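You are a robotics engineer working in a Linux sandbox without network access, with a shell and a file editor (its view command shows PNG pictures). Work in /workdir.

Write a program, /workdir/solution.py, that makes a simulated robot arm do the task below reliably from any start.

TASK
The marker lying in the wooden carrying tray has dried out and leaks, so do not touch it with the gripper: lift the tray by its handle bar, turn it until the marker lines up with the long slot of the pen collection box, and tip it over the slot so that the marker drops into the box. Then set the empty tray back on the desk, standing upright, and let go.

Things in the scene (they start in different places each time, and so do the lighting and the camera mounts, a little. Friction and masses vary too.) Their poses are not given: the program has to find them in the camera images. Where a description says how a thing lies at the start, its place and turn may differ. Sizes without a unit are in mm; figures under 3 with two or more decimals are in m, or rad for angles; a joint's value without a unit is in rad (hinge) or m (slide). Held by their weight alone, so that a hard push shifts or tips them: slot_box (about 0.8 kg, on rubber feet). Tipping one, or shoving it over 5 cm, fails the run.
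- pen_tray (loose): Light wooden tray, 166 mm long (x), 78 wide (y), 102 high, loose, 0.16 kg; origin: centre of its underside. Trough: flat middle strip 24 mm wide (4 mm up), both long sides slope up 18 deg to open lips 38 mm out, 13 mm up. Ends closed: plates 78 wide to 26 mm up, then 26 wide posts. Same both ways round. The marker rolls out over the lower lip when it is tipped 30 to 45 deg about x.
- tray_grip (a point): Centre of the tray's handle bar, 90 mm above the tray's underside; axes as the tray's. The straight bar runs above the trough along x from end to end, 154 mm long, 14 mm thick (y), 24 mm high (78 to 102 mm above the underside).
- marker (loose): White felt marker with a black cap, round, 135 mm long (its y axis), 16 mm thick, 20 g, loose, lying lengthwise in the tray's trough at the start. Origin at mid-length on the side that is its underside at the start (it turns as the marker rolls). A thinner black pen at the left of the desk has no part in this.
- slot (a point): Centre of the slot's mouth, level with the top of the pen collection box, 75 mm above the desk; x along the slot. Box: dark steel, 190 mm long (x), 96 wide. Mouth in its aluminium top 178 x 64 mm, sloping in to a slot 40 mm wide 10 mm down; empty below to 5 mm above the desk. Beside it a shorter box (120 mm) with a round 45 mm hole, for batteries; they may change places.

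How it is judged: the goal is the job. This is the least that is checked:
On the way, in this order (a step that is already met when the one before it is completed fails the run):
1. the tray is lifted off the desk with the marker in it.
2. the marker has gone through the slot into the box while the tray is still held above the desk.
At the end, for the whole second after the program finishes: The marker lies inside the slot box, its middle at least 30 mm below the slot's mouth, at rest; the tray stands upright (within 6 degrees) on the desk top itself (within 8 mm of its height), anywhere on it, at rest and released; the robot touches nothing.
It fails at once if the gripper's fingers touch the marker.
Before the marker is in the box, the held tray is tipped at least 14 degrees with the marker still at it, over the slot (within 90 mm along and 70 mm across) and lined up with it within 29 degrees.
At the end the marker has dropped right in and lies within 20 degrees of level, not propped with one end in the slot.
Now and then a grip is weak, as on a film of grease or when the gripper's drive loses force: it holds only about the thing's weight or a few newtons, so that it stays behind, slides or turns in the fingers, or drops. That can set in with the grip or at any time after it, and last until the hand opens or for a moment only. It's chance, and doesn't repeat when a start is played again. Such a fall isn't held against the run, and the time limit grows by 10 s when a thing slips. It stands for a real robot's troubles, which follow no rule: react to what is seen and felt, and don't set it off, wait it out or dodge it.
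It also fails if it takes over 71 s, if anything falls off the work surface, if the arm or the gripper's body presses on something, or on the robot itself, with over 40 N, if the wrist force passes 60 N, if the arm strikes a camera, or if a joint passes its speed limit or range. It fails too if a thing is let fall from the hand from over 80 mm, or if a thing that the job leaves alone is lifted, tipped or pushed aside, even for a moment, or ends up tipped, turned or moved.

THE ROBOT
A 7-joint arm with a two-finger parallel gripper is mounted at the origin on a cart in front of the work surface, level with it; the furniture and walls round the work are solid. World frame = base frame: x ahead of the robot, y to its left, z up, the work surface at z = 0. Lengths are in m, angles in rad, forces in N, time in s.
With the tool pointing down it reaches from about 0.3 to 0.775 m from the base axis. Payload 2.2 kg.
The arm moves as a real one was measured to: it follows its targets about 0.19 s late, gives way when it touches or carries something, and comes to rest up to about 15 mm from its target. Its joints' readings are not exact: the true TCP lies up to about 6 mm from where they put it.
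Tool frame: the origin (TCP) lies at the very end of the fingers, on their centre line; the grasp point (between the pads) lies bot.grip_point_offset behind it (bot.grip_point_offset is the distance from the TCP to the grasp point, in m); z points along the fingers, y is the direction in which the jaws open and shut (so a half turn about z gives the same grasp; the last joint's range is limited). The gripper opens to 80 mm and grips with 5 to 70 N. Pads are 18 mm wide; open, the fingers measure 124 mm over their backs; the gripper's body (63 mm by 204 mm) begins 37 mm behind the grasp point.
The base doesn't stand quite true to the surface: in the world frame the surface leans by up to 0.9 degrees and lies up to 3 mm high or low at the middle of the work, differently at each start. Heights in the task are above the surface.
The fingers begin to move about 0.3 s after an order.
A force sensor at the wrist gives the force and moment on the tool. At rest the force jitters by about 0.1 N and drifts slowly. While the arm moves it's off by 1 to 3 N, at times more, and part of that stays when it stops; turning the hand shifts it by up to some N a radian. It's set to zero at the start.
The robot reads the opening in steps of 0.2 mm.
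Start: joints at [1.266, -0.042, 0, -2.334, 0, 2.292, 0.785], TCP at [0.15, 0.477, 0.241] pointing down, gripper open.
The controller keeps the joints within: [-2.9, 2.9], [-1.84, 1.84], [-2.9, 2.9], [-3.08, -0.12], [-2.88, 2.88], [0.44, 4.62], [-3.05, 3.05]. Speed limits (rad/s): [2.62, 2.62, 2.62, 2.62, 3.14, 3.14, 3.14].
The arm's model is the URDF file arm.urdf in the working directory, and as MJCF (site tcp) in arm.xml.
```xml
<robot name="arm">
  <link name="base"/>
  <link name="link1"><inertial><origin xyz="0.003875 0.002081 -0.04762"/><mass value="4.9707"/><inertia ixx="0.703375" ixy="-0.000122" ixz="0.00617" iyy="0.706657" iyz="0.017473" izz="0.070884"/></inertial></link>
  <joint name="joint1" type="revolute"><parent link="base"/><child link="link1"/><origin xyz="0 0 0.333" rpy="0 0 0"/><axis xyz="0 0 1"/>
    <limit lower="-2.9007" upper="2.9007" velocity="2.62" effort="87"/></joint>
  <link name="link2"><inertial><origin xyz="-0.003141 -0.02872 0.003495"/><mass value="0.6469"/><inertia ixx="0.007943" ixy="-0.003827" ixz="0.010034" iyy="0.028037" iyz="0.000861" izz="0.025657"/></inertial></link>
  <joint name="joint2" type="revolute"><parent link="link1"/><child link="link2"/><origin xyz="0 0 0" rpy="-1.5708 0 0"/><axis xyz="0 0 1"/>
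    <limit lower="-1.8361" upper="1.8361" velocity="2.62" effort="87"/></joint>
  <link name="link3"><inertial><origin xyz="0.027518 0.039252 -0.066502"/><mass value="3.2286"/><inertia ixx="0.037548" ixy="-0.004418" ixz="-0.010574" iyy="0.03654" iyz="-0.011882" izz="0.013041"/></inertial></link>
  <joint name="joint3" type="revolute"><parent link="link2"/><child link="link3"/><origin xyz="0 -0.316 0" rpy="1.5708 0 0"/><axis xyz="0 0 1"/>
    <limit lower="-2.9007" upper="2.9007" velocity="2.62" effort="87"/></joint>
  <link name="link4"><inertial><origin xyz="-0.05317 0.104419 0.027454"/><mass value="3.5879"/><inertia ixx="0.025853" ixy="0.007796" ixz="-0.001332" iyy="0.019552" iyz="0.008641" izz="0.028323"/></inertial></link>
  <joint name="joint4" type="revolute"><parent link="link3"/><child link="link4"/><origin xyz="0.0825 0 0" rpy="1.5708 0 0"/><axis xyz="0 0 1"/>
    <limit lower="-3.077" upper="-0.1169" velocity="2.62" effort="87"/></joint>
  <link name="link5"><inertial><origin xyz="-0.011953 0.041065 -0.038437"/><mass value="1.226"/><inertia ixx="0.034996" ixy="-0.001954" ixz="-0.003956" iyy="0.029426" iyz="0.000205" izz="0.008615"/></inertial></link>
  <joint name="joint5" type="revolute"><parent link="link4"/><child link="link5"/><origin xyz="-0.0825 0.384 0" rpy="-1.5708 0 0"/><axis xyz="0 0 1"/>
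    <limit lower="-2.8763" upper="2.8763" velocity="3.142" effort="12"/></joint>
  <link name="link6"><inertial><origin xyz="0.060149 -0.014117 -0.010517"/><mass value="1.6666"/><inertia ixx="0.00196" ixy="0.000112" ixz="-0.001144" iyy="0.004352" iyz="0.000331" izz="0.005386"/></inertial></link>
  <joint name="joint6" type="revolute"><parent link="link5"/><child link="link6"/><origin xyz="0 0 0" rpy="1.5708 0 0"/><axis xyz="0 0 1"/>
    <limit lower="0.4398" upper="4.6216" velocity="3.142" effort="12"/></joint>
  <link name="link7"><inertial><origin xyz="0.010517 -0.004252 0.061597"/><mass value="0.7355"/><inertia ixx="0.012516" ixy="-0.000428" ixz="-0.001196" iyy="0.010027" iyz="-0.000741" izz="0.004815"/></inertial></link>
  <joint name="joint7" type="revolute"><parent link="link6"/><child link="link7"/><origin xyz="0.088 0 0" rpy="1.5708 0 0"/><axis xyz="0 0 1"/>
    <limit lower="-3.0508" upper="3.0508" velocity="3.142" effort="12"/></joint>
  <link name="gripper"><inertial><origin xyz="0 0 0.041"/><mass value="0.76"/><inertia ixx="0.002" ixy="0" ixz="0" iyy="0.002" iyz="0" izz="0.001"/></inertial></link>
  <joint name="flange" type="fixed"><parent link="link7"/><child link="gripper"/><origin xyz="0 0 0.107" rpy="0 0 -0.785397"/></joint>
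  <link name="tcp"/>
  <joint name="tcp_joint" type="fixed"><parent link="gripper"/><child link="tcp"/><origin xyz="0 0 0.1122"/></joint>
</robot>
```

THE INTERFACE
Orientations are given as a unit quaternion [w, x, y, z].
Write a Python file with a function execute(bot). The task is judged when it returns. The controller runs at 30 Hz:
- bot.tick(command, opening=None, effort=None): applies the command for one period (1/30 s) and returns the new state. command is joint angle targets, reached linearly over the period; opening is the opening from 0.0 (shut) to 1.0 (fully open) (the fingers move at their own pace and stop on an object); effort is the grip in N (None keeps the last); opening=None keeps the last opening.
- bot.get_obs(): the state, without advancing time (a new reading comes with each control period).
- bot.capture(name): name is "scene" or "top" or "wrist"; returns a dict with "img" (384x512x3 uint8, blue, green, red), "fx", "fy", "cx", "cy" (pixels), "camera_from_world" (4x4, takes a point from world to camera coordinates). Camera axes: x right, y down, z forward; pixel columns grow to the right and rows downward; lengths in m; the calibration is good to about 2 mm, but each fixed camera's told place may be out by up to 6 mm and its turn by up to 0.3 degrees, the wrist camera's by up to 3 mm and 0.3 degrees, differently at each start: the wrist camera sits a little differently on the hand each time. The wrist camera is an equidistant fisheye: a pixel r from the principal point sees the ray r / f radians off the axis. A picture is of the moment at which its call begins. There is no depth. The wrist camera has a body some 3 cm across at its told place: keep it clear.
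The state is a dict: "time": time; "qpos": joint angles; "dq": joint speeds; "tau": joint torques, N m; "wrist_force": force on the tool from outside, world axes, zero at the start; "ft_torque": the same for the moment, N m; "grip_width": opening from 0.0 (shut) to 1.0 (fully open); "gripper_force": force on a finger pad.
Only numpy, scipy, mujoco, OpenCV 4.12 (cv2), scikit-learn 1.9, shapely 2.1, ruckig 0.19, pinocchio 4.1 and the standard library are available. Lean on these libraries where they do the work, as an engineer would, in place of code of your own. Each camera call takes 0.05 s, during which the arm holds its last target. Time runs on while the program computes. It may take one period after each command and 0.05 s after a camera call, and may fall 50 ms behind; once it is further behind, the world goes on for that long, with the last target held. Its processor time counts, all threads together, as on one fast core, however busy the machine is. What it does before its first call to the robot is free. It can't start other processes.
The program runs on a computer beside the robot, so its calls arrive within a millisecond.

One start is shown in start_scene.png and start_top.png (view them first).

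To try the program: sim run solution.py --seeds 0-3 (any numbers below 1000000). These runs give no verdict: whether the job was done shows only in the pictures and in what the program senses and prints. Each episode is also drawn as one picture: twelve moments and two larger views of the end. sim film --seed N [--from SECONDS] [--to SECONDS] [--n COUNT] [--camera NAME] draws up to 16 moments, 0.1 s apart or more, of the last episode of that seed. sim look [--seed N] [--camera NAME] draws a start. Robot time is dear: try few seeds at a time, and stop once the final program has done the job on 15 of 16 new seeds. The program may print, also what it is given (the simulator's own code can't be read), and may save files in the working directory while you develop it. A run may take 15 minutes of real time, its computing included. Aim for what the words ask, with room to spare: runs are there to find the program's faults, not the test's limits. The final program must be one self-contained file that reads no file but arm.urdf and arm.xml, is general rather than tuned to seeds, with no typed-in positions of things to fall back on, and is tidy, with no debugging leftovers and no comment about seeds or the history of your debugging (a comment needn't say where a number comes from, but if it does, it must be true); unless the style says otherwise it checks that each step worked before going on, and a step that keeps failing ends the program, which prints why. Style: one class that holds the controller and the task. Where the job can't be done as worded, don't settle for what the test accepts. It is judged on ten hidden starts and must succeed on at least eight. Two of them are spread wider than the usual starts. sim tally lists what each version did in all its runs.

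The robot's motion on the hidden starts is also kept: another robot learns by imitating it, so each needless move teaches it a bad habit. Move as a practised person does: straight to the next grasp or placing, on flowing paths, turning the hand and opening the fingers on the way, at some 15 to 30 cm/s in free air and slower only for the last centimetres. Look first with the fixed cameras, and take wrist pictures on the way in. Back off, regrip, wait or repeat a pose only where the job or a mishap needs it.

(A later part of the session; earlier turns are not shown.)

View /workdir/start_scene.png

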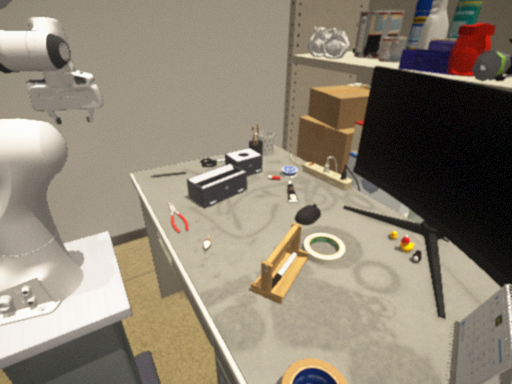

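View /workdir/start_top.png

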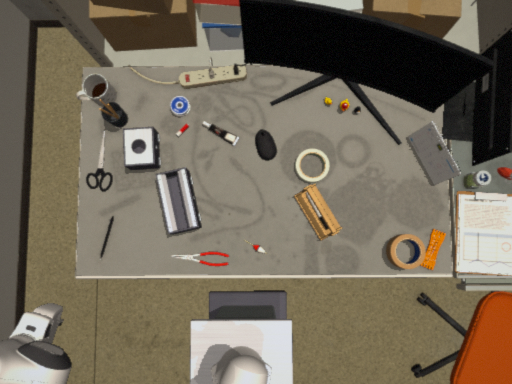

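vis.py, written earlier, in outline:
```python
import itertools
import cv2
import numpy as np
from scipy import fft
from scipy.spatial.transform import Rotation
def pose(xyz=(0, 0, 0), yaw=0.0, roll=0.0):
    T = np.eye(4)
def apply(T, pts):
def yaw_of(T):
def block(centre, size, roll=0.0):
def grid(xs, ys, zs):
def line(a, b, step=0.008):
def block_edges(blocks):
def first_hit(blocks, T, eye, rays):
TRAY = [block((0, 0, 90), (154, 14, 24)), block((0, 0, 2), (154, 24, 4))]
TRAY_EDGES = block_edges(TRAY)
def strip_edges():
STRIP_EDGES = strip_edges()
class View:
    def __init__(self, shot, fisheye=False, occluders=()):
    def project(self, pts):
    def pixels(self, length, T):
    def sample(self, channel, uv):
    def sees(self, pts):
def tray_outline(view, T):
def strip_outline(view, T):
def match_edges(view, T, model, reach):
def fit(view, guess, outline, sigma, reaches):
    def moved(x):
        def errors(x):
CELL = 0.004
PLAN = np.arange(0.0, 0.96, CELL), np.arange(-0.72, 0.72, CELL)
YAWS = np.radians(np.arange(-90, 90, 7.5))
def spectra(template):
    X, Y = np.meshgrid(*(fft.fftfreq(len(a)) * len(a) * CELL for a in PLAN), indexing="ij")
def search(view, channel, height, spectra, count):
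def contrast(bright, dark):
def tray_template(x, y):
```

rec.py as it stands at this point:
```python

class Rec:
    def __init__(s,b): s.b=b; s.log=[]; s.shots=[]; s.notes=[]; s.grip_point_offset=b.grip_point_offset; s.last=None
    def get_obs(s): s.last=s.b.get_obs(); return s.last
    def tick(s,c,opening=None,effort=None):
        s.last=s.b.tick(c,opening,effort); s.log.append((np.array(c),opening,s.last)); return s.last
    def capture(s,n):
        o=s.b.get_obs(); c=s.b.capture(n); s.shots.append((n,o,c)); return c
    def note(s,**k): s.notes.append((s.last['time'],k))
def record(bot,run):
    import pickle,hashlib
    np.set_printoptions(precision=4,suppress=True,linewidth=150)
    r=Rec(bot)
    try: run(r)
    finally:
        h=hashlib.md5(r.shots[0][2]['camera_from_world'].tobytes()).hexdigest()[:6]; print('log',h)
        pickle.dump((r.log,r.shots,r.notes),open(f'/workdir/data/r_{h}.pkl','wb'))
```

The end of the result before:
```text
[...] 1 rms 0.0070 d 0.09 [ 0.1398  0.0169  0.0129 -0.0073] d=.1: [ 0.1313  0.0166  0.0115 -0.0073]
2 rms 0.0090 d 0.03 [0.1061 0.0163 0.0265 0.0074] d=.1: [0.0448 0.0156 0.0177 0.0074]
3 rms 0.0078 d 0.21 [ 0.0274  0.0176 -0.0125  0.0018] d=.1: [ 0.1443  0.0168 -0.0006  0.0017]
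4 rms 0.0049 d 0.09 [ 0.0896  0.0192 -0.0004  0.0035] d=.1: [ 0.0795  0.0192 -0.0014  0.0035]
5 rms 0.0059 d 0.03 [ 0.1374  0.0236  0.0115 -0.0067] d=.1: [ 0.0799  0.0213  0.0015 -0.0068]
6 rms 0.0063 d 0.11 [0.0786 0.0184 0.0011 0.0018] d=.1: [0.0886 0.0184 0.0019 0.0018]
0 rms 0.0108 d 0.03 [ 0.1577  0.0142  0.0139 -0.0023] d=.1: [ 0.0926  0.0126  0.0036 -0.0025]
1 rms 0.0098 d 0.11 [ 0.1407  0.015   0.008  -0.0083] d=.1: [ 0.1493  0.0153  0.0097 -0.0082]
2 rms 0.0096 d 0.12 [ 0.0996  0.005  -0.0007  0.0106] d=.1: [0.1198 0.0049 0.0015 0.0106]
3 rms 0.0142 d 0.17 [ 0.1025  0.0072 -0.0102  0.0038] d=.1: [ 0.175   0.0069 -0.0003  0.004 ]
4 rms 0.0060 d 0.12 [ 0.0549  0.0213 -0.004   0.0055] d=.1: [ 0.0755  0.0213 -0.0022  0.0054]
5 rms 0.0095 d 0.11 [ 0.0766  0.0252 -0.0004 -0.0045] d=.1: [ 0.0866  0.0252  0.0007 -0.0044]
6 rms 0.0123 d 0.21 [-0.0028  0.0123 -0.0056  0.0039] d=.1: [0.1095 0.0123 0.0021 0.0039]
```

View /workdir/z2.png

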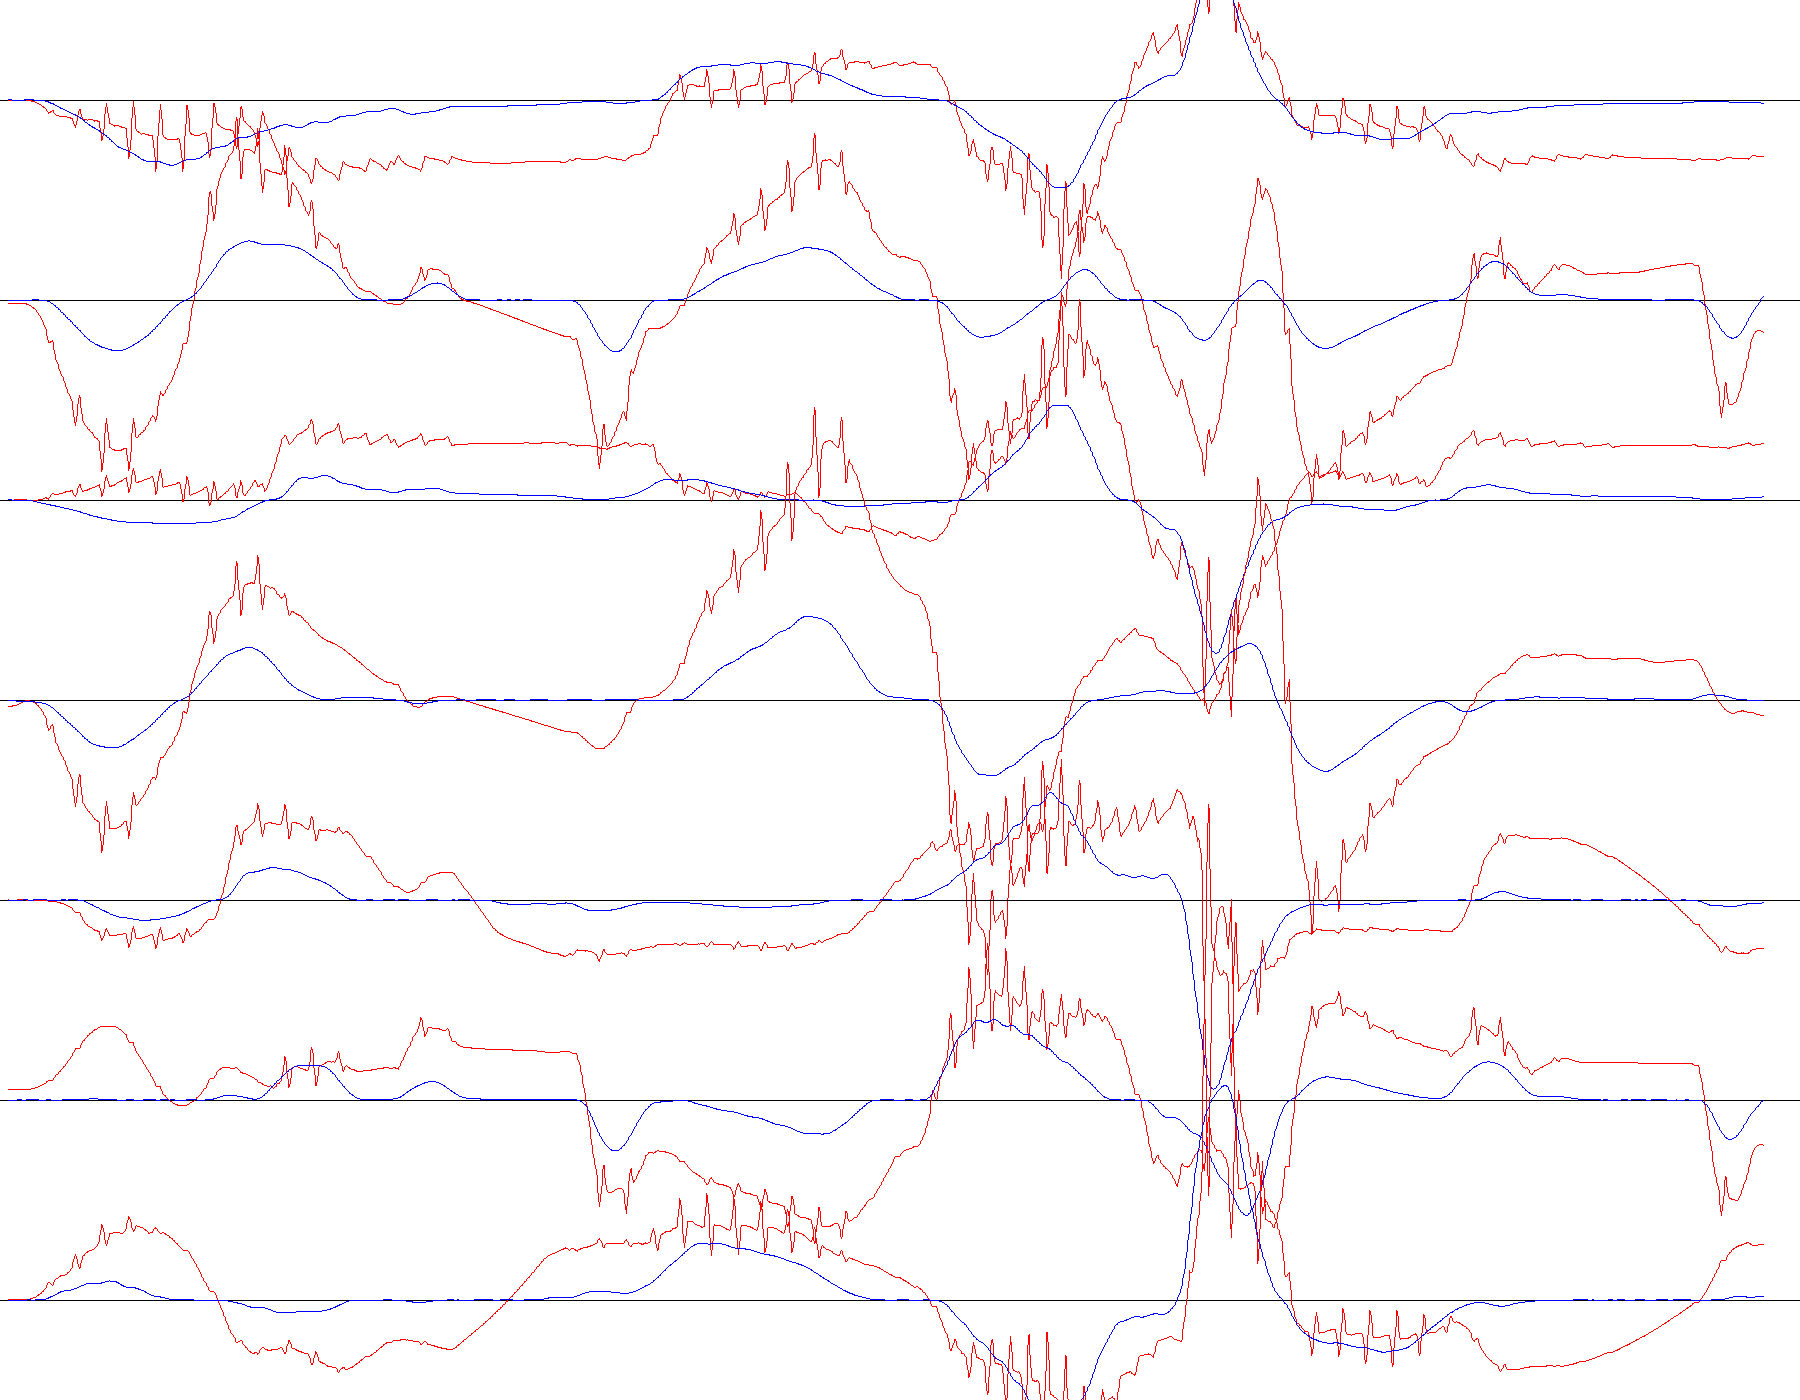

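```bash
cd /workdir; cat > a3.py <<'E'
import pickle,sys,numpy as np,mujoco
from scipy.signal import savgol_filter
from scipy.optimize import least_squares
np.set_printoptions(precision=3,suppress=True,linewidth=200)
m=mujoco.MjModel.from_xml_path('arm.xml');d=mujoco.MjData(m)
def load(h):
    log,shots,notes=pickle.load(open(f'data/r_{h}.pkl','rb'))
    t=np.array([l[2]['time'] for l in log]);c=np.array([l[0] for l in log]);q=np.array([l[2]['qpos'] for l in log]);dq=np.array([l[2]['dq'] for l in log]);tau=np.array([l[2]['tau'] for l in log])
    tc=np.sort(np.r_[t,t[1:]-1/30+1e-6]);cc=np.repeat(c,2,0)[:-1]
    A=np.gradient(dq,t,axis=0);Js=[];dyn=[];g=[]
    for Q,V,a in zip(q,dq,A):
        d.qpos[:]=Q;d.qvel[:]=V;mujoco.mj_forward(m,d);J=np.zeros((6,7));mujoco.mj_jacBody(m,d,J[:3],J[3:],8);Js.append(J)
        r=np.zeros(7);mujoco.mj_mulM(m,d,r,a);b=d.qfrc_bias.copy();d.qvel[:]=0;mujoco.mj_forward(m,d);g.append(d.qfrc_bias.copy());dyn.append(r)
    return t,tc,cc,q,dq,tau,np.array(Js),np.array(dyn),np.array(g)
if __name__=='__main__':
  for h in sys.argv[1:]:
    t,tc,cc,q,dq,tau,J,dyn,g=load(h)
    print(h,(tau-g).std(0),dyn.std(0),(tau-g-dyn).std(0))
    Jp=J[:,:3].transpose(0,2,1)@J[:,:3];Jr=J[:,3:].transpose(0,2,1)@J[:,3:]
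    def res(p):
        e=np.stack([np.mean([np.interp(t-p[0]+k,tc,cc[:,j]) for k in(-.03,-.015,0,.015,.03)],0) for j in range(7)],1)-q
        K=np.diag(p[1:8])+p[8]*Jp+p[9]*Jr; D=np.diag(p[10:17])+p[17]*Jp+p[18]*Jr
        r=e-np.linalg.solve(K,((D@dq[...,None])[...,0]+dyn+p[19:26]*np.sign(dq)+p[26:33])[...,None])[...,0]
        return np.r_[r[(np.abs(dq)>.015).sum(1)>=6].ravel(),0.01*(p[1:19]/p0[1:19]-1)]
    p0=np.r_[.06,40,30,50,25,35,25,10,400,15,4,6,5,5,3,2,1,37,2,np.ones(7)*.5,np.zeros(7)]
    r=least_squares(res,p0,loss='soft_l1',f_scale=.003,x_scale='jac');p=r.x
    print('rms',res(p0).std(),r.fun.std(),len(r.fun),'d',p[0],'K',p[1:10],'D',p[10:19],'fr',p[19:26],'off',p[26:])
E
python3 a3.py 37ecb9 9c269c
```

```text
37ecb9 [1.143 1.521 1.169 0.91  0.72  0.675 0.265] [0.867 0.951 0.674 0.445 0.09  0.05  0.034] [0.831 1.208 0.895 0.711 0.727 0.664 0.265]
rms 0.014529174131741178 0.0070539855008814045 1131 d 0.06716013758969898 K [ 45.647  44.01   49.395  25.35   37.824  29.431   6.728 365.741  13.189] D [ 6.435  7.939  6.165  6.574  4.046  3.236  0.895 31.065  1.712] fr [0.833 1.492 0.851 0.572 0.829 0.68  0.211] off [-0.178 -1.189  0.195  0.823  0.229  0.119  0.039]
9c269c [1.138 1.574 1.001 0.935 0.691 0.665 0.291] [0.874 0.961 0.495 0.432 0.113 0.067 0.04 ] [0.902 1.328 0.833 0.853 0.686 0.654 0.288]
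rms 0.020154588954923138 0.007341673689693076 1999 d 0.07138632531249968 K [ 49.553  47.906  71.652  23.902  36.852  29.03    9.746 385.064  14.895] D [ 6.601  9.522  9.483  6.077  3.835  2.853  1.191 29.434  1.775] fr [1.125 1.35  0.877 0.619 0.771 0.801 0.328] off [-0.012 -1.549  0.517  0.994  0.169  0.183  0.035]
```

```bash
cd /workdir; cat > a4.py <<'E'
from a3 import *
from scipy.signal import lfilter
for h in sys.argv[1:]:
    t,tc,cc,q,dq,tau,J,dyn,g=load(h)
    Jp=J[:,:3].transpose(0,2,1)@J[:,:3];Jr=J[:,3:].transpose(0,2,1)@J[:,3:]
    tt=np.arange(0,t[-1]+.1,.002);C=np.stack([np.interp(tt,tc,cc[:,j]) for j in range(7)],1)
    mv=lambda A,v:(A@v[...,None])[...,0]
    def res(p,full=False):
        a=np.exp(-.002/abs(p[19]));F=lfilter([1-a],[1,-a],C-C[0],axis=0)+C[0]
        e=np.stack([np.interp(t-p[0],tt,F[:,j]) for j in range(7)],1)-q
        K=np.diag(p[1:8])+p[8]*Jp+p[9]*Jr; D=np.diag(p[10:17])+p[17]*Jp+p[18]*Jr
        r=mv(K,e)-mv(D,dq)-(tau-g)+p[20:27]+p[27]*J[:,2]
        return r if full else r.ravel()
    p0=np.r_[.04,40,30,50,25,35,25,10,400,15,4,6,5,5,3,2,1,37,2,.03,np.zeros(8)]
    r=least_squares(res,p0,loss='soft_l1',f_scale=.1,x_scale='jac');p=r.x
    print('rms',res(p,1).std(0),'d',p[0],p[19],'K',p[1:10],'D',p[10:19],'off',p[20:])
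    for j in range(7):
        mk=np.abs(dq[:,j])>.02; X=np.c_[np.sign(dq[:,j]),dq[:,j],np.ones(len(t)),dyn[:,j],J[:,2,j]][mk];y=(tau-g)[mk,j];w=np.linalg.lstsq(X,y,rcond=None)[0];print(j,w,(X@w-y).std())
E
python3 a4.py 37ecb9 9c269c
```

```text
rms [0.12  0.081 0.129 0.047 0.024 0.018 0.017] d 0.06561944506611855 7.984998076435528e-05 K [ 34.624  27.432  54.605  25.009  34.47   24.733   9.486 423.084  16.128] D [ 4.99   6.105  6.747  5.782  3.684  2.464  1.18  37.343  2.078] off [-0.002 -0.068  0.046  0.254  0.005 -0.009  0.002 -0.652]
0 [0.802 0.65  0.042 1.07  0.   ] 0.311586768178958
1 [ 1.214 -0.115  1.936  0.992  6.369] 0.41823970862128734
2 [0.877 0.552 0.404 1.009 3.607] 0.329914052899803
3 [ 0.663  0.201  2.106  0.91  -1.737] 0.3840103045193819
4 [ 0.79   0.094  0.189  1.375 10.78 ] 0.08667879798416178
5 [ 0.722  0.041 -0.315  1.087  6.555] 0.06934236670984326
6 [ 0.318  0.025  0.011  1.709 -0.   ] 0.047408265273680625
rms [0.153 0.115 0.099 0.056 0.133 0.024 0.239] d 0.06664027632120165 3.160518295385614e-05 K [ 39.359  31.424  49.28   25.097  35.016  25.09    9.759 407.97   14.526] D [ 5.575  6.776  6.291  5.775  3.673  2.39   1.213 35.738  1.87 ] off [-0.274 -0.018 -0.143 -0.021  0.014 -0.041  0.    -0.125]
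0 [ 0.977 -0.01  -0.146  0.964  0.   ] 0.3557199554537969
1 [1.192 0.087 1.076 0.897 5.315] 0.4897384021060825
2 [ 0.823 -0.094  0.192  0.812  5.219] 0.3551441201972157
3 [ 0.835 -0.08  -0.193  0.873  3.711] 0.4703794976245269
4 [0.782 0.107 0.172 1.458 1.91 ] 0.10432682530863951
5 [ 0.684  0.142 -0.245  1.199  5.712] 0.11229903356027283
6 [ 0.314 -0.001  0.009  1.369  0.   ] 0.046570958273698435
```

```bash
cd /workdir; cat > t3.py <<'E'
import pickle,sys,time,mujoco
from vis import *
np.set_printoptions(precision=1,suppress=True,linewidth=200)
m=mujoco.MjModel.from_xml_path('arm.xml');d=mujoco.MjData(m)
def fk(q):
    d.qpos[:]=q; mujoco.mj_kinematics(m,d); T=np.eye(4);T[:3,:3]=d.site_xmat[0].reshape(3,3);T[:3,3]=d.site_xpos[0]; return T@pose(roll=np.pi)
def hand_blocks(w):
    return [block((0,0,80),(40,204,70))]+[b for s in(-1,1) for b in (block((0,s*(w/2+7),23),(24,20,52)),block((0,s*(w/2+14),35),(26,30,40)))]
def sh(T): return np.r_[T[:3,3]*1e3,np.degrees(Rotation.from_matrix(T[:3,:3]).as_euler('xyz'))]
ims=[]
for h in sys.argv[1:]:
  log,shots,notes=pickle.load(open(f'data/r_{h}.pkl','rb'))
  tray,slot=notes[0][1]['tray'],notes[0][1]['slot'];print(sh(tray),sh(slot))
  for n,o,c in shots[7:]:
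    t0=time.process_time()
    H=fk(o['qpos']);w=o['grip_width']*80
    v=View(c,True,[(hand_blocks(w),H)]);im=c['img'].copy();s=''
    if w>20:
        T,q=fit(v,tray,tray_outline,np.array([.01,.01,.003,.005,.005,.05]),(.016,.008,.004));s=f'desk {sh(T)} {q:.2f}'
    else:
        T,q=fit(v,H@pose((0,0,-.081)),tray_outline,np.array([.005,.002,.005,.02,.1,.02]),(.008,.004,.002));s=f'hand {sh(np.linalg.inv(H)@T)} {q:.2f}'
    E=tray_outline(v,T)[0];s+=f' n{len(E)}'
    for p in v.project(apply(T,E[:,:3])): cv2.circle(im,tuple(np.round(p).astype(int).tolist()),1,(255,0,0),-1)
    if w<20 and np.linalg.norm((H-slot)[:2,3])<.3:
        v.occluders.append((TRAY,T))
        S,q=fit(v,slot,strip_outline,np.array([.01,.01,.003,.005,.005,.03]),(.014,.007,.003));E=strip_outline(v,S)[0];s+=f' slot {sh(S)} {q:.2f} n{len(E)}'
        for p in v.project(apply(S,E[:,:3])): cv2.circle(im,tuple(np.round(p).astype(int).tolist()),1,(0,0,255),-1)
    print(f"{o['time']:.2f} {(time.process_time()-t0)*1e3:.0f}ms",s,sh(np.linalg.inv(c['camera_from_world']@H))[:3]);ims.append(im)
I=[ims[i] for i in (3,6,12,19,22,27,30,33,len(ims)//2+20)]
cv2.imwrite('z.png',np.vstack([np.hstack(I[i:i+3]) for i in (0,3,6)]))
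E
python3 t3.py 9c269c 37ecb9
```

View /workdir/z.png

```text
[ 485.2 -174.9   -0.     0.     0.   -26. ] [633.3 308.   75.   -0.    0.  -28.9]
1.98 36ms desk [ 478.3 -185.9   -1.1    0.1   -0.   -26.4] 0.95 n38 [ 67.2 -20.2  92.3]
2.30 27ms desk [ 478.3 -183.9   -1.4    0.3    0.   -26.3] 0.90 n82 [ 67.2 -20.2  92.3]
2.62 25ms desk [ 477.8 -181.7   -0.5   -0.2    0.1  -26.5] 0.99 n84 [ 67.2 -20.2  92.3]
2.87 24ms desk [ 478.2 -180.8    1.8   -0.2    0.2  -26.5] 0.99 n86 [ 67.2 -20.2  92.3]
3.18 31ms desk [ 479.  -179.6    1.2    0.     0.2  -26.6] 0.99 n141 [ 67.2 -20.2  92.3]
3.50 30ms desk [ 479.5 -179.2    2.1    0.4    0.1  -26.6] 0.92 n129 [ 67.2 -20.2  92.3]
3.82 25ms desk [ 479.9 -179.     2.     0.4    0.1  -26.6] 0.97 n110 [ 67.2 -20.2  92.3]
4.13 24ms desk [ 480.1 -179.     2.1    0.4    0.1  -26.6] 0.93 n108 [ 67.2 -20.2  92.3]
4.38 28ms desk [ 480.  -179.     2.2    0.4    0.1  -26.5] 0.96 n107 [ 67.2 -20.2  92.3]
4.47 20ms desk [ 480.  -179.     2.     0.4    0.1  -26.6] 0.96 n107 [ 67.2 -20.2  92.3]
4.78 21ms desk [ 479.9 -178.9    1.8    0.4    0.2  -26.5] 1.00 n95 [ 67.2 -20.2  92.3]
5.10 24ms desk [ 480.5 -178.7    4.2   -0.2   -0.2  -26.4] 0.85 n98 [ 67.2 -20.2  92.3]
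6.48 18ms hand [ -1.7  -0.9 -82.9  -0.8   0.5   0.1] 0.94 n48 [ 67.2 -20.2  92.3]
6.57 19ms hand [ -1.8  -0.9 -83.   -0.8   0.5   0.1] 0.94 n48 [ 67.2 -20.2  92.3]
6.88 25ms hand [ -1.7  -0.9 -82.9  -0.8   0.5   0.2] 0.94 n48 [ 67.2 -20.2  92.3]
7.20 24ms hand [ -1.6  -0.9 -82.9  -0.7   0.4   0.2] 0.94 n48 [ 67.2 -20.2  92.3]
7.52 23ms hand [ -1.6  -0.9 -82.9  -0.7   0.4   0.2] 0.94 n48 [ 67.2 -20.2  92.3]
7.83 24ms hand [ -1.6  -0.9 -82.9  -0.8   0.4   0.2] 0.94 n48 [ 67.2 -20.2  92.3]
8.15 22ms hand [ -1.6  -0.9 -83.   -0.8   0.4   0.2] 0.94 n48 [ 67.2 -20.2  92.2]
8.47 16ms hand [ -1.7  -0.9 -82.8  -0.8   0.4   0.2] 0.94 n48 [ 67.2 -20.2  92.3]
8.78 32ms hand [ -1.6  -0.9 -82.8  -0.7   0.4   0.2] 0.94 n48 slot [631.3 304.9  80.6  -0.1   0.2 -28.9] 0.93 n83 [ 67.2 -20.2  92.3]
9.10 40ms hand [ -1.7  -0.9 -82.9  -0.8   0.5   0.2] 0.94 n48 slot [631.9 304.8  78.8  -0.2   0.3 -29. ] 0.91 n107 [ 67.2 -20.2  92.3]
9.42 31ms hand [ -1.6  -0.9 -82.8  -0.7   0.4   0.2] 0.94 n48 slot [632.4 305.1  73.8  -0.    0.  -29.3] 0.98 n47 [ 67.2 -20.2  92.3]
9.73 26ms hand [ -1.5  -0.8 -83.1  -0.7   0.4   0.2] 0.94 n48 slot [629.1 302.2  75.1  -0.    0.  -29.4] 0.55 n24 [ 67.2 -20.2  92.3]
10.05 40ms hand [ -1.6  -1.  -82.9  -0.8   0.4   0.2] 0.94 n48 slot [629.6 302.1  81.8  -0.1   0.2 -29.8] 0.96 n72 [ 67.2 -20.2  92.2]
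10.37 39ms hand [ -1.7  -1.  -82.9  -0.7   0.5   0.2] 0.94 n48 slot [629.4 302.2  82.2  -0.    0.2 -29.8] 0.93 n74 [ 67.2 -20.2  92.3]
10.58 39ms hand [ -1.3  -1.1 -82.9  -0.8   0.3   0.2] 0.94 n48 slot [629.3 302.3  82.2  -0.    0.2 -29.9] 0.94 n74 [ 67.2 -20.2  92.3]
10.80 33ms hand [ -1.7  -1.  -82.8  -0.7   0.5   0.3] 0.94 n48 slot [629.4 302.4  82.3  -0.    0.2 -29.8] 0.94 n73 [ 67.3 -20.2  92.3]
11.02 35ms hand [ -1.7  -1.  -82.9  -0.7   0.5   0.3] 0.94 n48 slot [629.4 302.4  82.4  -0.    0.2 -29.8] 0.93 n74 [ 67.2 -20.2  92.3]
11.23 36ms hand [ -1.7  -0.8 -82.8  -0.6   0.4   0.2] 0.94 n48 slot [628.6 300.8  78.8  -0.    0.1 -29.5] 0.88 n91 [ 67.2 -20.2  92.3]
11.45 38ms hand [ -1.6  -0.9 -82.6  -0.6   0.3   0.3] 0.94 n48 slot [628.5 301.3  78.8  -0.    0.2 -29.5] 0.88 n85 [ 67.3 -20.2  92.3]
11.67 40ms hand [ -1.7  -0.8 -82.4  -0.5   0.4   0.3] 0.90 n48 slot [628.6 301.9  77.3  -0.    0.  -29.3] 0.92 n80 [ 67.2 -20.2  92.3]
11.88 37ms hand [ -1.7  -0.8 -82.1  -0.4   0.3   0.3] 0.94 n48 slot [628.9 302.7  77.4  -0.    0.1 -29.2] 0.94 n77 [ 67.2 -20.2  92.3]
12.10 44ms hand [ -1.7  -0.9 -82.   -0.4   0.4   0.3] 0.96 n48 slot [629.2 303.4  77.2  -0.    0.1 -29.2] 0.92 n81 [ 67.2 -20.2  92.3]
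12.32 35ms hand [ -1.7  -1.  -82.5  -0.6   0.5   0.2] 0.94 n48 slot [629.4 304.2  77.3  -0.    0.1 -29.1] 0.89 n82 [ 67.2 -20.2  92.3]
12.53 34ms hand [ -1.6  -0.5 -82.4  -0.3   0.4   0.1] 0.65 n48 slot [629.3 304.8  77.8  -0.2   0.1 -29.2] 0.92 n85 [ 67.2 -20.2  92.3]
12.75 42ms hand [ -1.7  -0.8 -82.5  -0.5   0.5   0.2] 0.92 n48 slot [629.1 305.1  78.1  -0.2   0.2 -29.1] 0.92 n86 [ 67.2 -20.2  92.3]
12.97 40ms hand [ -1.6  -0.8 -82.5  -0.5   0.4   0.3] 0.92 n48 slot [629.2 305.7  77.5  -0.1   0.1 -29.1] 0.92 n84 [ 67.2 -20.2  92.3]
13.18 34ms hand [ -1.6  -0.8 -82.3  -0.4   0.3   0.3] 0.92 n48 slot [629.3 305.7  77.4  -0.2   0.1 -29.1] 0.92 n83 [ 67.3 -20.2  92.3]
13.40 35ms hand [ -1.6  -0.7 -82.2  -0.4   0.4   0.3] 0.90 n48 slot [629.3 305.8  77.2  -0.1   0.1 -29.1] 0.93 n83 [ 67.2 -20.2  92.3]
13.68 35ms hand [ -1.6  -0.7 -81.9  -0.3   0.3   0.3] 0.92 n48 slot [629.5 305.8  77.2  -0.    0.1 -29.1] 0.95 n79 [ 67.2 -20.2  92.3]
14.00 37ms hand [ -1.6  -0.8 -82.3  -0.4   0.4   0.3] 0.90 n48 slot [629.5 305.7  77.4   0.    0.  -29. ] 0.95 n76 [ 67.2 -20.2  92.3]
14.32 38ms hand [ -1.7  -0.7 -82.6  -0.5   0.4   0.2] 0.94 n48 slot [629.2 304.3  77.4  -0.    0.1 -29.1] 0.84 n86 [ 67.2 -20.2  92.3]
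14.63 39ms hand [ -1.8  -0.6 -82.6  -0.5   0.6   0.3] 0.92 n48 slot [629.2 302.3  78.3  -0.2   0.2 -29.3] 0.80 n101 [ 67.3 -20.2  92.3]
14.95 36ms hand [ -1.6  -0.6 -82.9  -0.6   0.4   0.3] 0.94 n48 slot [630.6 301.9  75.1  -0.    0.  -29.4] 0.78 n35 [ 67.2 -20.2  92.3]
15.27 36ms hand [ -1.6  -0.7 -82.9  -0.6   0.5   0.3] 0.94 n48 slot [631.8 305.6  73.9  -0.    0.  -29.4] 0.97 n40 [ 67.2 -20.2  92.3]
15.58 38ms hand [ -1.6  -0.7 -83.   -0.6   0.4   0.3] 0.94 n48 slot [632.1 307.   76.8   0.1   0.  -29.3] 0.97 n85 [ 67.2 -20.2  92.3]
15.90 35ms hand [ -1.6  -0.7 -82.9  -0.6   0.4   0.3] 0.94 n48 slot [634.2 309.8  76.    0.    0.  -29.4] 0.86 n64 [ 67.2 -20.2  92.3]
16.22 22ms hand [ -1.6  -0.7 -82.9  -0.6   0.4   0.3] 0.94 n48 [ 67.2 -20.2  92.3]
16.53 25ms hand [ -1.6  -0.7 -82.8  -0.6   0.4   0.3] 0.94 n48 [ 67.2 -20.2  92.3]
16.85 25ms hand [ -1.6  -0.6 -82.9  -0.6   0.4   0.3] 0.94 n48 [ 67.2 -20.2  92.3]
17.17 24ms hand [ -1.6  -0.6 -82.9  -0.6   0.4   0.3] 0.94 n48 [ 67.2 -20.2  92.3]
17.48 24ms hand [ -1.6  -0.7 -83.1  -0.6   0.5   0.3] 0.94 n48 [ 67.2 -20.2  92.3]
17.80 17ms hand [ -1.7  -0.6 -83.   -0.7   0.5   0.3] 0.94 n48 [ 67.2 -20.2  92.3]
18.12 20ms hand [ -1.6  -0.6 -83.   -0.7   0.4   0.3] 0.94 n48 [ 67.2 -20.2  92.3]
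18.43 20ms hand [ -1.6  -0.7 -83.2  -0.7   0.5   0.3] 0.94 n48 [ 67.2 -20.2  92.3]
18.75 18ms hand [ -1.7  -0.7 -83.   -0.6   0.4   0.3] 0.94 n48 [ 67.2 -20.2  92.3]
19.77 22ms desk [ 477.  -177.3   -1.2   -0.1    0.3  -26.1] 0.92 n47 [ 67.2 -20.2  92.3]
20.08 21ms desk [ 477.  -177.2   -0.7   -0.1    0.2  -26.1] 0.91 n49 [ 67.2 -20.2  92.3]
20.40 23ms desk [ 476.6 -176.9    1.5    0.2    0.2  -26.2] 0.99 n103 [ 67.2 -20.2  92.3]
[ 546.5 -161.    -0.1   -0.1    0.   -50.2] [568.5 167.2  75.   -0.   -0.    2. ]
1.98 19ms desk [ 546.2 -176.1   -0.6   -0.1   -0.   -51.2] 0.70 n23 [ 67.2 -20.2  92.3]
2.30 19ms desk [ 547.4 -175.8   -3.4   -0.4    0.   -51.4] 1.00 n68 [ 67.2 -20.2  92.3]
2.62 17ms desk [ 547.8 -173.2   -1.8   -0.1    0.   -51.2] 1.00 n68 [ 67.2 -20.2  92.3]
2.97 21ms desk [ 548.4 -171.7   -2.3   -0.3    0.1  -51.3] 0.98 n86 [ 67.2 -20.2  92.3]
3.28 23ms desk [ 549.8 -171.6   -0.9   -0.4    0.1  -51.2] 0.99 n145 [ 67.2 -20.2  92.3]
3.60 20ms desk [ 550.4 -171.5   -0.4   -0.5    0.2  -51.2] 0.99 n142 [ 67.2 -20.2  92.3]
3.92 25ms desk [ 550.9 -171.4   -0.9   -0.5    0.2  -51.1] 0.97 n128 [ 67.2 -20.2  92.3]
4.23 25ms desk [ 551.2 -171.3   -0.8   -0.5    0.2  -51.1] 0.97 n109 [ 67.2 -20.2  92.3]
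4.48 23ms desk [ 551.  -171.3   -0.8   -0.5    0.3  -51.1] 0.96 n110 [ 67.2 -20.2  92.3]
4.57 17ms desk [ 551.1 -171.3   -0.9   -0.5    0.2  -51. ] 0.96 n110 [ 67.2 -20.2  92.3]
4.88 26ms desk [ 551.1 -171.3   -1.    -0.6    0.3  -51. ] 0.96 n108 [ 67.2 -20.2  92.3]
5.20 22ms desk [ 551.3 -170.8   -0.2   -0.2    0.2  -50.8] 0.78 n102 [ 67.2 -20.2  92.3]
6.58 21ms hand [ -1.2   1.1 -83.   -1.5   0.8   0.3] 0.88 n46 [ 67.2 -20.2  92.3]
6.67 21ms hand [ -1.2   1.1 -83.   -1.5   0.8   0.3] 0.88 n46 [ 67.2 -20.2  92.3]
6.98 22ms hand [ -1.    1.4 -83.1  -1.4   0.7   0.2] 0.85 n46 [ 67.2 -20.2  92.3]
7.30 19ms hand [ -1.    1.4 -83.   -1.3   0.6   0.3] 0.88 n46 [ 67.2 -20.2  92.3]
7.62 21ms hand [ -1.1   1.4 -83.1  -1.4   0.7   0.3] 0.85 n46 [ 67.2 -20.2  92.3]
7.93 36ms hand [ -1.    1.4 -82.8  -1.3   0.6   0.3] 0.88 n46 slot [573.  160.   74.5   0.   -0.    2. ] 0.45 n25 [ 67.2 -20.2  92.3]
8.25 33ms hand [ -1.1   1.4 -82.9  -1.3   0.7   0.3] 0.85 n46 slot [579.1 166.3  69.1  -0.3   0.1   0.7] 1.00 n63 [ 67.2 -20.2  92.3]
8.57 32ms hand [ -1.    1.4 -82.9  -1.4   0.6   0.3] 0.85 n46 slot [578.1 164.4  67.8  -0.2   0.1   1. ] 1.00 n78 [ 67.2 -20.2  92.3]
8.88 34ms hand [ -1.    1.4 -83.3  -1.4   0.7   0.3] 0.85 n46 slot [573.4 157.7  74.7  -0.   -0.    0.5] 0.45 n19 [ 67.2 -20.2  92.3]
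9.20 41ms hand [ -1.1   1.4 -82.8  -1.3   0.7   0.3] 0.85 n46 slot [574.7 159.3  75.9  -0.1   0.1   1. ] 0.97 n74 [ 67.2 -20.2  92.3]
9.52 38ms hand [ -1.1   1.4 -83.2  -1.4   0.7   0.2] 0.85 n46 slot [574.5 159.   76.   -0.    0.1   1. ] 0.89 n97 [ 67.2 -20.2  92.3]
9.77 39ms hand [ -1.1   1.4 -83.2  -1.4   0.7   0.2] 0.85 n46 slot [574.5 159.2  76.2  -0.    0.1   1. ] 0.86 n95 [ 67.2 -20.2  92.3]
9.98 38ms hand [ -1.1   1.4 -83.1  -1.4   0.7   0.3] 0.85 n46 slot [574.5 159.2  76.3  -0.    0.1   1.1] 0.88 n95 [ 67.2 -20.2  92.3]
10.20 26ms hand [ -1.    1.4 -83.3  -1.4   0.7   0.2] 0.85 n46 slot [574.4 159.2  76.3  -0.    0.1   1.1] 0.89 n95 [ 67.2 -20.2  92.3]
10.42 24ms hand [ -1.    1.4 -83.1  -1.4   0.6   0.3] 0.85 n46 slot [574.4 159.   76.3  -0.    0.1   1. ] 0.85 n95 [ 67.2 -20.2  92.3]
10.63 28ms hand [ -1.1   1.4 -83.1  -1.4   0.7   0.3] 0.85 n46 slot [574.2 157.7  72.5  -0.    0.1   1.3] 0.87 n93 [ 67.2 -20.2  92.3]
10.85 22ms hand [ -1.    1.4 -83.2  -1.4   0.7   0.3] 0.88 n46 slot [574.1 158.3  71.7  -0.1   0.1   1.3] 0.87 n93 [ 67.2 -20.2  92.3]
11.07 21ms hand [ -1.    1.4 -83.1  -1.4   0.7   0.2] 0.85 n46 slot [574.1 158.9  71.   -0.1   0.1   1.4] 0.88 n93 [ 67.2 -20.2  92.3]
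11.28 24ms hand [ -0.9   1.4 -82.9  -1.3   0.6   0.3] 0.90 n46 slot [574.  159.6  70.7  -0.1   0.1   1.4] 0.92 n87 [ 67.2 -20.2  92.3]
11.50 20ms hand [ -1.    1.3 -83.   -1.4   0.6   0.3] 0.90 n46 slot [573.8 160.2  70.9  -0.1   0.1   1.4] 0.94 n88 [ 67.2 -20.2  92.3]
11.72 21ms hand [ -1.    1.8 -83.1  -1.1   0.6   0.4] 0.90 n46 slot [573.  159.8  74.2  -0.2   0.2   1.2] 0.72 n87 [ 67.2 -20.2  92.3]
11.93 20ms hand [ -1.1   2.  -83.3  -1.    0.7   0.4] 0.85 n46 slot [573.3 160.8  71.7  -0.2   0.2   1.3] 0.92 n103 [ 67.2 -20.2  92.3]
12.15 20ms hand [ -1.1   2.  -83.1  -0.9   0.7   0.4] 0.88 n46 slot [573.2 161.   71.7  -0.2   0.2   1.3] 0.93 n109 [ 67.2 -20.2  92.3]
12.37 21ms hand [ -1.1   2.1 -83.1  -0.9   0.7   0.5] 0.88 n46 slot [573.1 161.   71.6  -0.2   0.2   1.3] 0.95 n108 [ 67.2 -20.2  92.3]
12.58 26ms hand [ -1.    2.1 -83.3  -0.9   0.7   0.4] 0.90 n46 slot [573.1 161.1  71.6  -0.2   0.2   1.3] 0.94 n107 [ 67.2 -20.2  92.3]
12.87 25ms hand [ -1.1   2.1 -83.2  -0.9   0.7   0.4] 0.85 n46 slot [573.1 161.1  71.5  -0.1   0.2   1.3] 0.96 n108 [ 67.2 -20.2  92.3]
13.18 27ms hand [ -1.1   2.1 -83.3  -0.9   0.7   0.4] 0.88 n46 slot [573.3 161.6  70.5  -0.1   0.2   1.3] 0.96 n106 [ 67.2 -20.2  92.3]
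13.50 26ms hand [ -1.    2.1 -83.4  -0.9   0.7   0.4] 0.90 n46 slot [573.4 160.1  71.   -0.2   0.2   1.3] 0.92 n114 [ 67.2 -20.2  92.3]
13.82 28ms hand [ -1.    2.2 -83.1  -0.8   0.7   0.5] 0.90 n46 slot [574.1 158.8  72.3  -0.2   0.1   1.3] 0.87 n101 [ 67.2 -20.2  92.3]
14.13 19ms hand [ -1.1   2.2 -83.1  -0.9   0.7   0.4] 0.88 n46 slot [574.6 160.3  76.4  -0.   -0.    1.3] 0.25 n21 [ 67.2 -20.2  92.3]
14.45 20ms hand [ -1.    2.2 -83.2  -0.9   0.7   0.4] 0.88 n46 slot [577.9 164.5  68.   -0.2   0.1   0.9] 0.97 n76 [ 67.2 -20.2  92.3]
14.77 20ms hand [ -1.    2.2 -83.   -0.8   0.7   0.5] 0.90 n46 slot [578.9 166.   69.6  -0.3   0.1   0.7] 1.00 n67 [ 67.2 -20.2  92.3]
15.08 21ms hand [ -1.1   2.2 -83.1  -0.9   0.7   0.4] 0.88 n46 slot [574.2 161.3  74.2  -0.    0.    1.4] 0.68 n35 [ 67.2 -20.2  92.3]
15.40 13ms hand [ -1.    2.2 -83.3  -0.9   0.7   0.4] 0.90 n46 [ 67.2 -20.2  92.3]
15.72 15ms hand [ -1.    2.3 -83.1  -0.8   0.7   0.4] 0.90 n46 [ 67.2 -20.2  92.3]
16.03 12ms hand [ -1.    2.2 -83.2  -0.8   0.6   0.4] 0.90 n46 [ 67.2 -20.2  92.3]
16.35 14ms hand [ -1.    2.2 -83.2  -0.9   0.6   0.4] 0.90 n46 [ 67.2 -20.2  92.3]
16.67 13ms hand [ -1.1   2.2 -83.1  -0.9   0.7   0.4] 0.88 n46 [ 67.2 -20.2  92.3]
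16.98 13ms hand [ -1.    2.2 -83.1  -0.8   0.6   0.4] 0.90 n46 [ 67.2 -20.2  92.3]
18.03 14ms desk [ 552.3 -167.2   -0.8   -0.2    0.2  -51. ] 0.79 n45 [ 67.2 -20.2  92.3]
18.35 14ms desk [ 552.5 -167.4   -0.7   -0.2    0.1  -51.1] 0.67 n49 [ 67.2 -20.2  92.3]
18.67 18ms desk [ 552.4 -167.8   -1.2   -0.3    0.1  -51.6] 0.73 n97 [ 67.2 -20.2  92.2]
```

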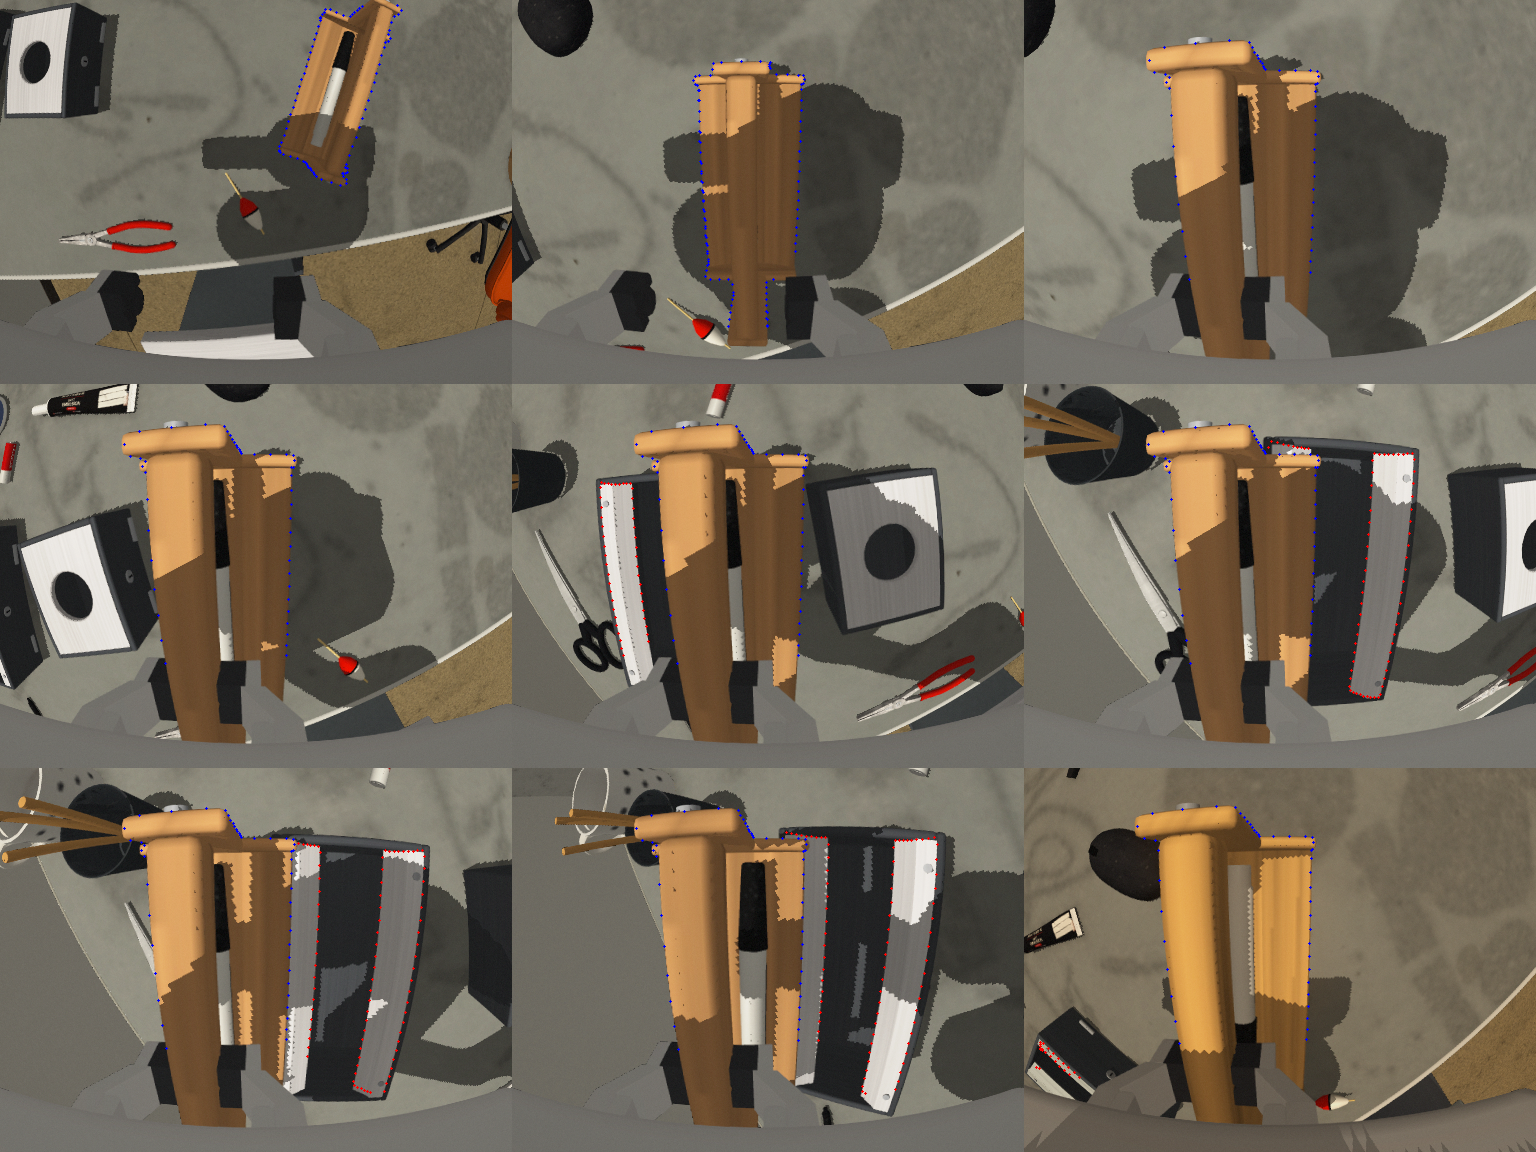

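```bash
cd /workdir; cat > t4.py <<'E'
exec(open('t3.py').read().split('ims=[]')[0])
import vis
def mk(xe,yo,yi,zi,xo):
    edges=[]
    for s in(-1,1):
        ring=(np.array([(-xe,yi,zi),(xe,yi,zi),(xe,32,0),(xo,yo,0),(-xo,yo,0),(-xe,32,0)])*(1,s,1)/1000)[::s]
        edges+=[line(a,b,0.008 if abs(a[0]-b[0])>0.1 else 0.003) for a,b in zip(ring,np.roll(ring,-1,0))]
    vis.STRIP_EDGES=np.vstack(edges)
V=[]
for h in ('9c269c','37ecb9'):
  log,shots,notes=pickle.load(open(f'data/r_{h}.pkl','rb'));slot=notes[0][1]['slot']
  for n,o,c in shots[7:]:
    H=fk(o['qpos']);w=o['grip_width']*80
    if w<20:
        v=View(c,True,[(hand_blocks(w),H),(TRAY,H@pose((-.001,0,-.083)))])
        S,q=fit(v,slot,strip_outline,np.array([.01,.01,.003,.005,.005,.03]),(.014,.007,.003))
        if q>.8 and len(strip_outline(v,S)[0])>60:V.append((v,S))
def cost(p,pr=False):
    mk(*p);c=[]
    for v,S in V[::1 if pr else 2]:
        T,q=fit(v,S,strip_outline,np.array([.01,.01,.01,.005,.005,.03]),(.004,.003))
        P,n,o=match_edges(v,T,strip_outline(v,T),.003);e=(v.project(apply(T,P))*n).sum(1)-o;c.append(np.log1p((e/.5)**2).mean())
        if pr:print(sh(T),round(q,2))
    return np.mean(c)
from scipy.optimize import minimize
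r=minimize(lambda x:cost([x[0],x[1],20,x[2],x[0]]),[89,45,-10],method='Nelder-Mead',options=dict(maxfev=60,initial_simplex=[[89,45,-10],[91,45,-10],[89,43,-10],[89,45,-12]]));print(r.x,r.fun,cost([89,45,20,-10,92]))
for p in ([89,44,20,-10,89],[89,45,20,-10,89],[91,44,20,-10,91],[89,44,20,-11,89],[89,44,19.3,-11,89],[89,43,20,-10,89]):print(p,cost(p))
cost([r.x[0],r.x[1],20,r.x[2],r.x[0]],True)
E
python3 t4.py
```

```text
[91.5 44.2 -9.6] 0.389216066876995 0.7346119583051821
[89, 44, 20, -10, 89] 0.5738772839299123
[89, 45, 20, -10, 89] 0.8062155941394679
[91, 44, 20, -10, 91] 0.4207135522414856
[89, 44, 20, -11, 89] 0.7378273924658446
[89, 44, 19.3, -11, 89] 0.920315261597996
[89, 43, 20, -10, 89] 0.7280574935981703
[631.7 306.   79.   -0.1   0.2 -29.2] 0.94
[630.4 305.1  79.1  -0.1   0.2 -29.2] 1.0
[627.4 301.9  79.3  -0.1   0.2 -29.5] 1.0
[627.2 301.9  79.9  -0.1   0.2 -29.5] 1.0
[627.2 301.9  80.   -0.1   0.1 -29.5] 1.0
[627.2 301.9  80.   -0.1   0.1 -29.5] 1.0
[627.2 301.9  79.9  -0.1   0.1 -29.5] 1.0
[626.8 302.   79.8  -0.    0.1 -29.5] 0.98
[626.5 302.4  79.3  -0.    0.  -29.4] 0.98
[626.4 303.1  79.1  -0.   -0.  -29.3] 0.96
[626.6 303.6  79.   -0.    0.  -29.2] 0.96
[627.  304.   78.7  -0.    0.1 -29.1] 1.0
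[627.  304.6  78.8  -0.    0.1 -29.1] 0.96
[627.1 305.2  78.4  -0.1   0.1 -29.1] 0.99
[627.  305.5  78.5  -0.1   0.1 -29. ] 1.0
[626.9 305.9  78.1  -0.1   0.2 -29. ] 0.95
[627.  305.9  78.   -0.1   0.2 -29. ] 0.94
[626.9 305.9  78.2  -0.1   0.1 -29.1] 0.98
[627.  305.9  78.3   0.    0.1 -29.1] 0.98
[626.9 305.9  78.6   0.    0.1 -29. ] 0.95
[626.9 304.7  78.6  -0.    0.2 -29.1] 0.87
[630.  305.3  79.8   0.1   0.1 -29.2] 0.94
[632.3 307.9  77.9   0.1   0.  -29.4] 0.8
[577.3 165.   69.8  -0.3   0.2   0.7] 1.0
[575.6 162.8  69.8  -0.2   0.1   0.9] 0.92
[573.3 157.8  71.7  -0.1   0.1   1.4] 1.0
[573.  157.2  72.1  -0.    0.2   1.4] 0.97
[573.  157.3  72.3  -0.    0.3   1.4] 1.0
[573.  157.3  72.4  -0.    0.2   1.4] 0.99
[573.  157.3  72.4  -0.    0.3   1.4] 0.99
[572.8 157.3  72.6  -0.    0.3   1.4] 0.97
[572.5 157.6  72.7  -0.1   0.3   1.4] 1.0
[572.1 158.1  72.7  -0.1   0.3   1.4] 0.98
[571.8 158.6  72.9  -0.2   0.3   1.4] 0.96
[571.8 159.   72.5  -0.2   0.3   1.4] 0.97
[571.5 159.4  72.6  -0.2   0.4   1.4] 0.94
[571.  159.8  73.   -0.3   0.4   1.4] 0.96
[571.  159.9  72.9  -0.2   0.5   1.4] 0.96
[570.9 159.8  73.1  -0.3   0.6   1.4] 0.96
[570.9 160.   73.   -0.2   0.5   1.4] 0.96
[570.9 159.9  73.1  -0.2   0.5   1.4] 0.96
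[570.8 160.   73.   -0.1   0.5   1.4] 0.96
[571.1 159.2  72.9  -0.2   0.5   1.4] 0.97
[572.1 158.5  72.6  -0.2   0.2   1.4] 0.99
[575.5 163.   70.   -0.2   0.1   0.9] 0.93
[577.5 164.8  70.4  -0.3   0.2   0.6] 1.0
```

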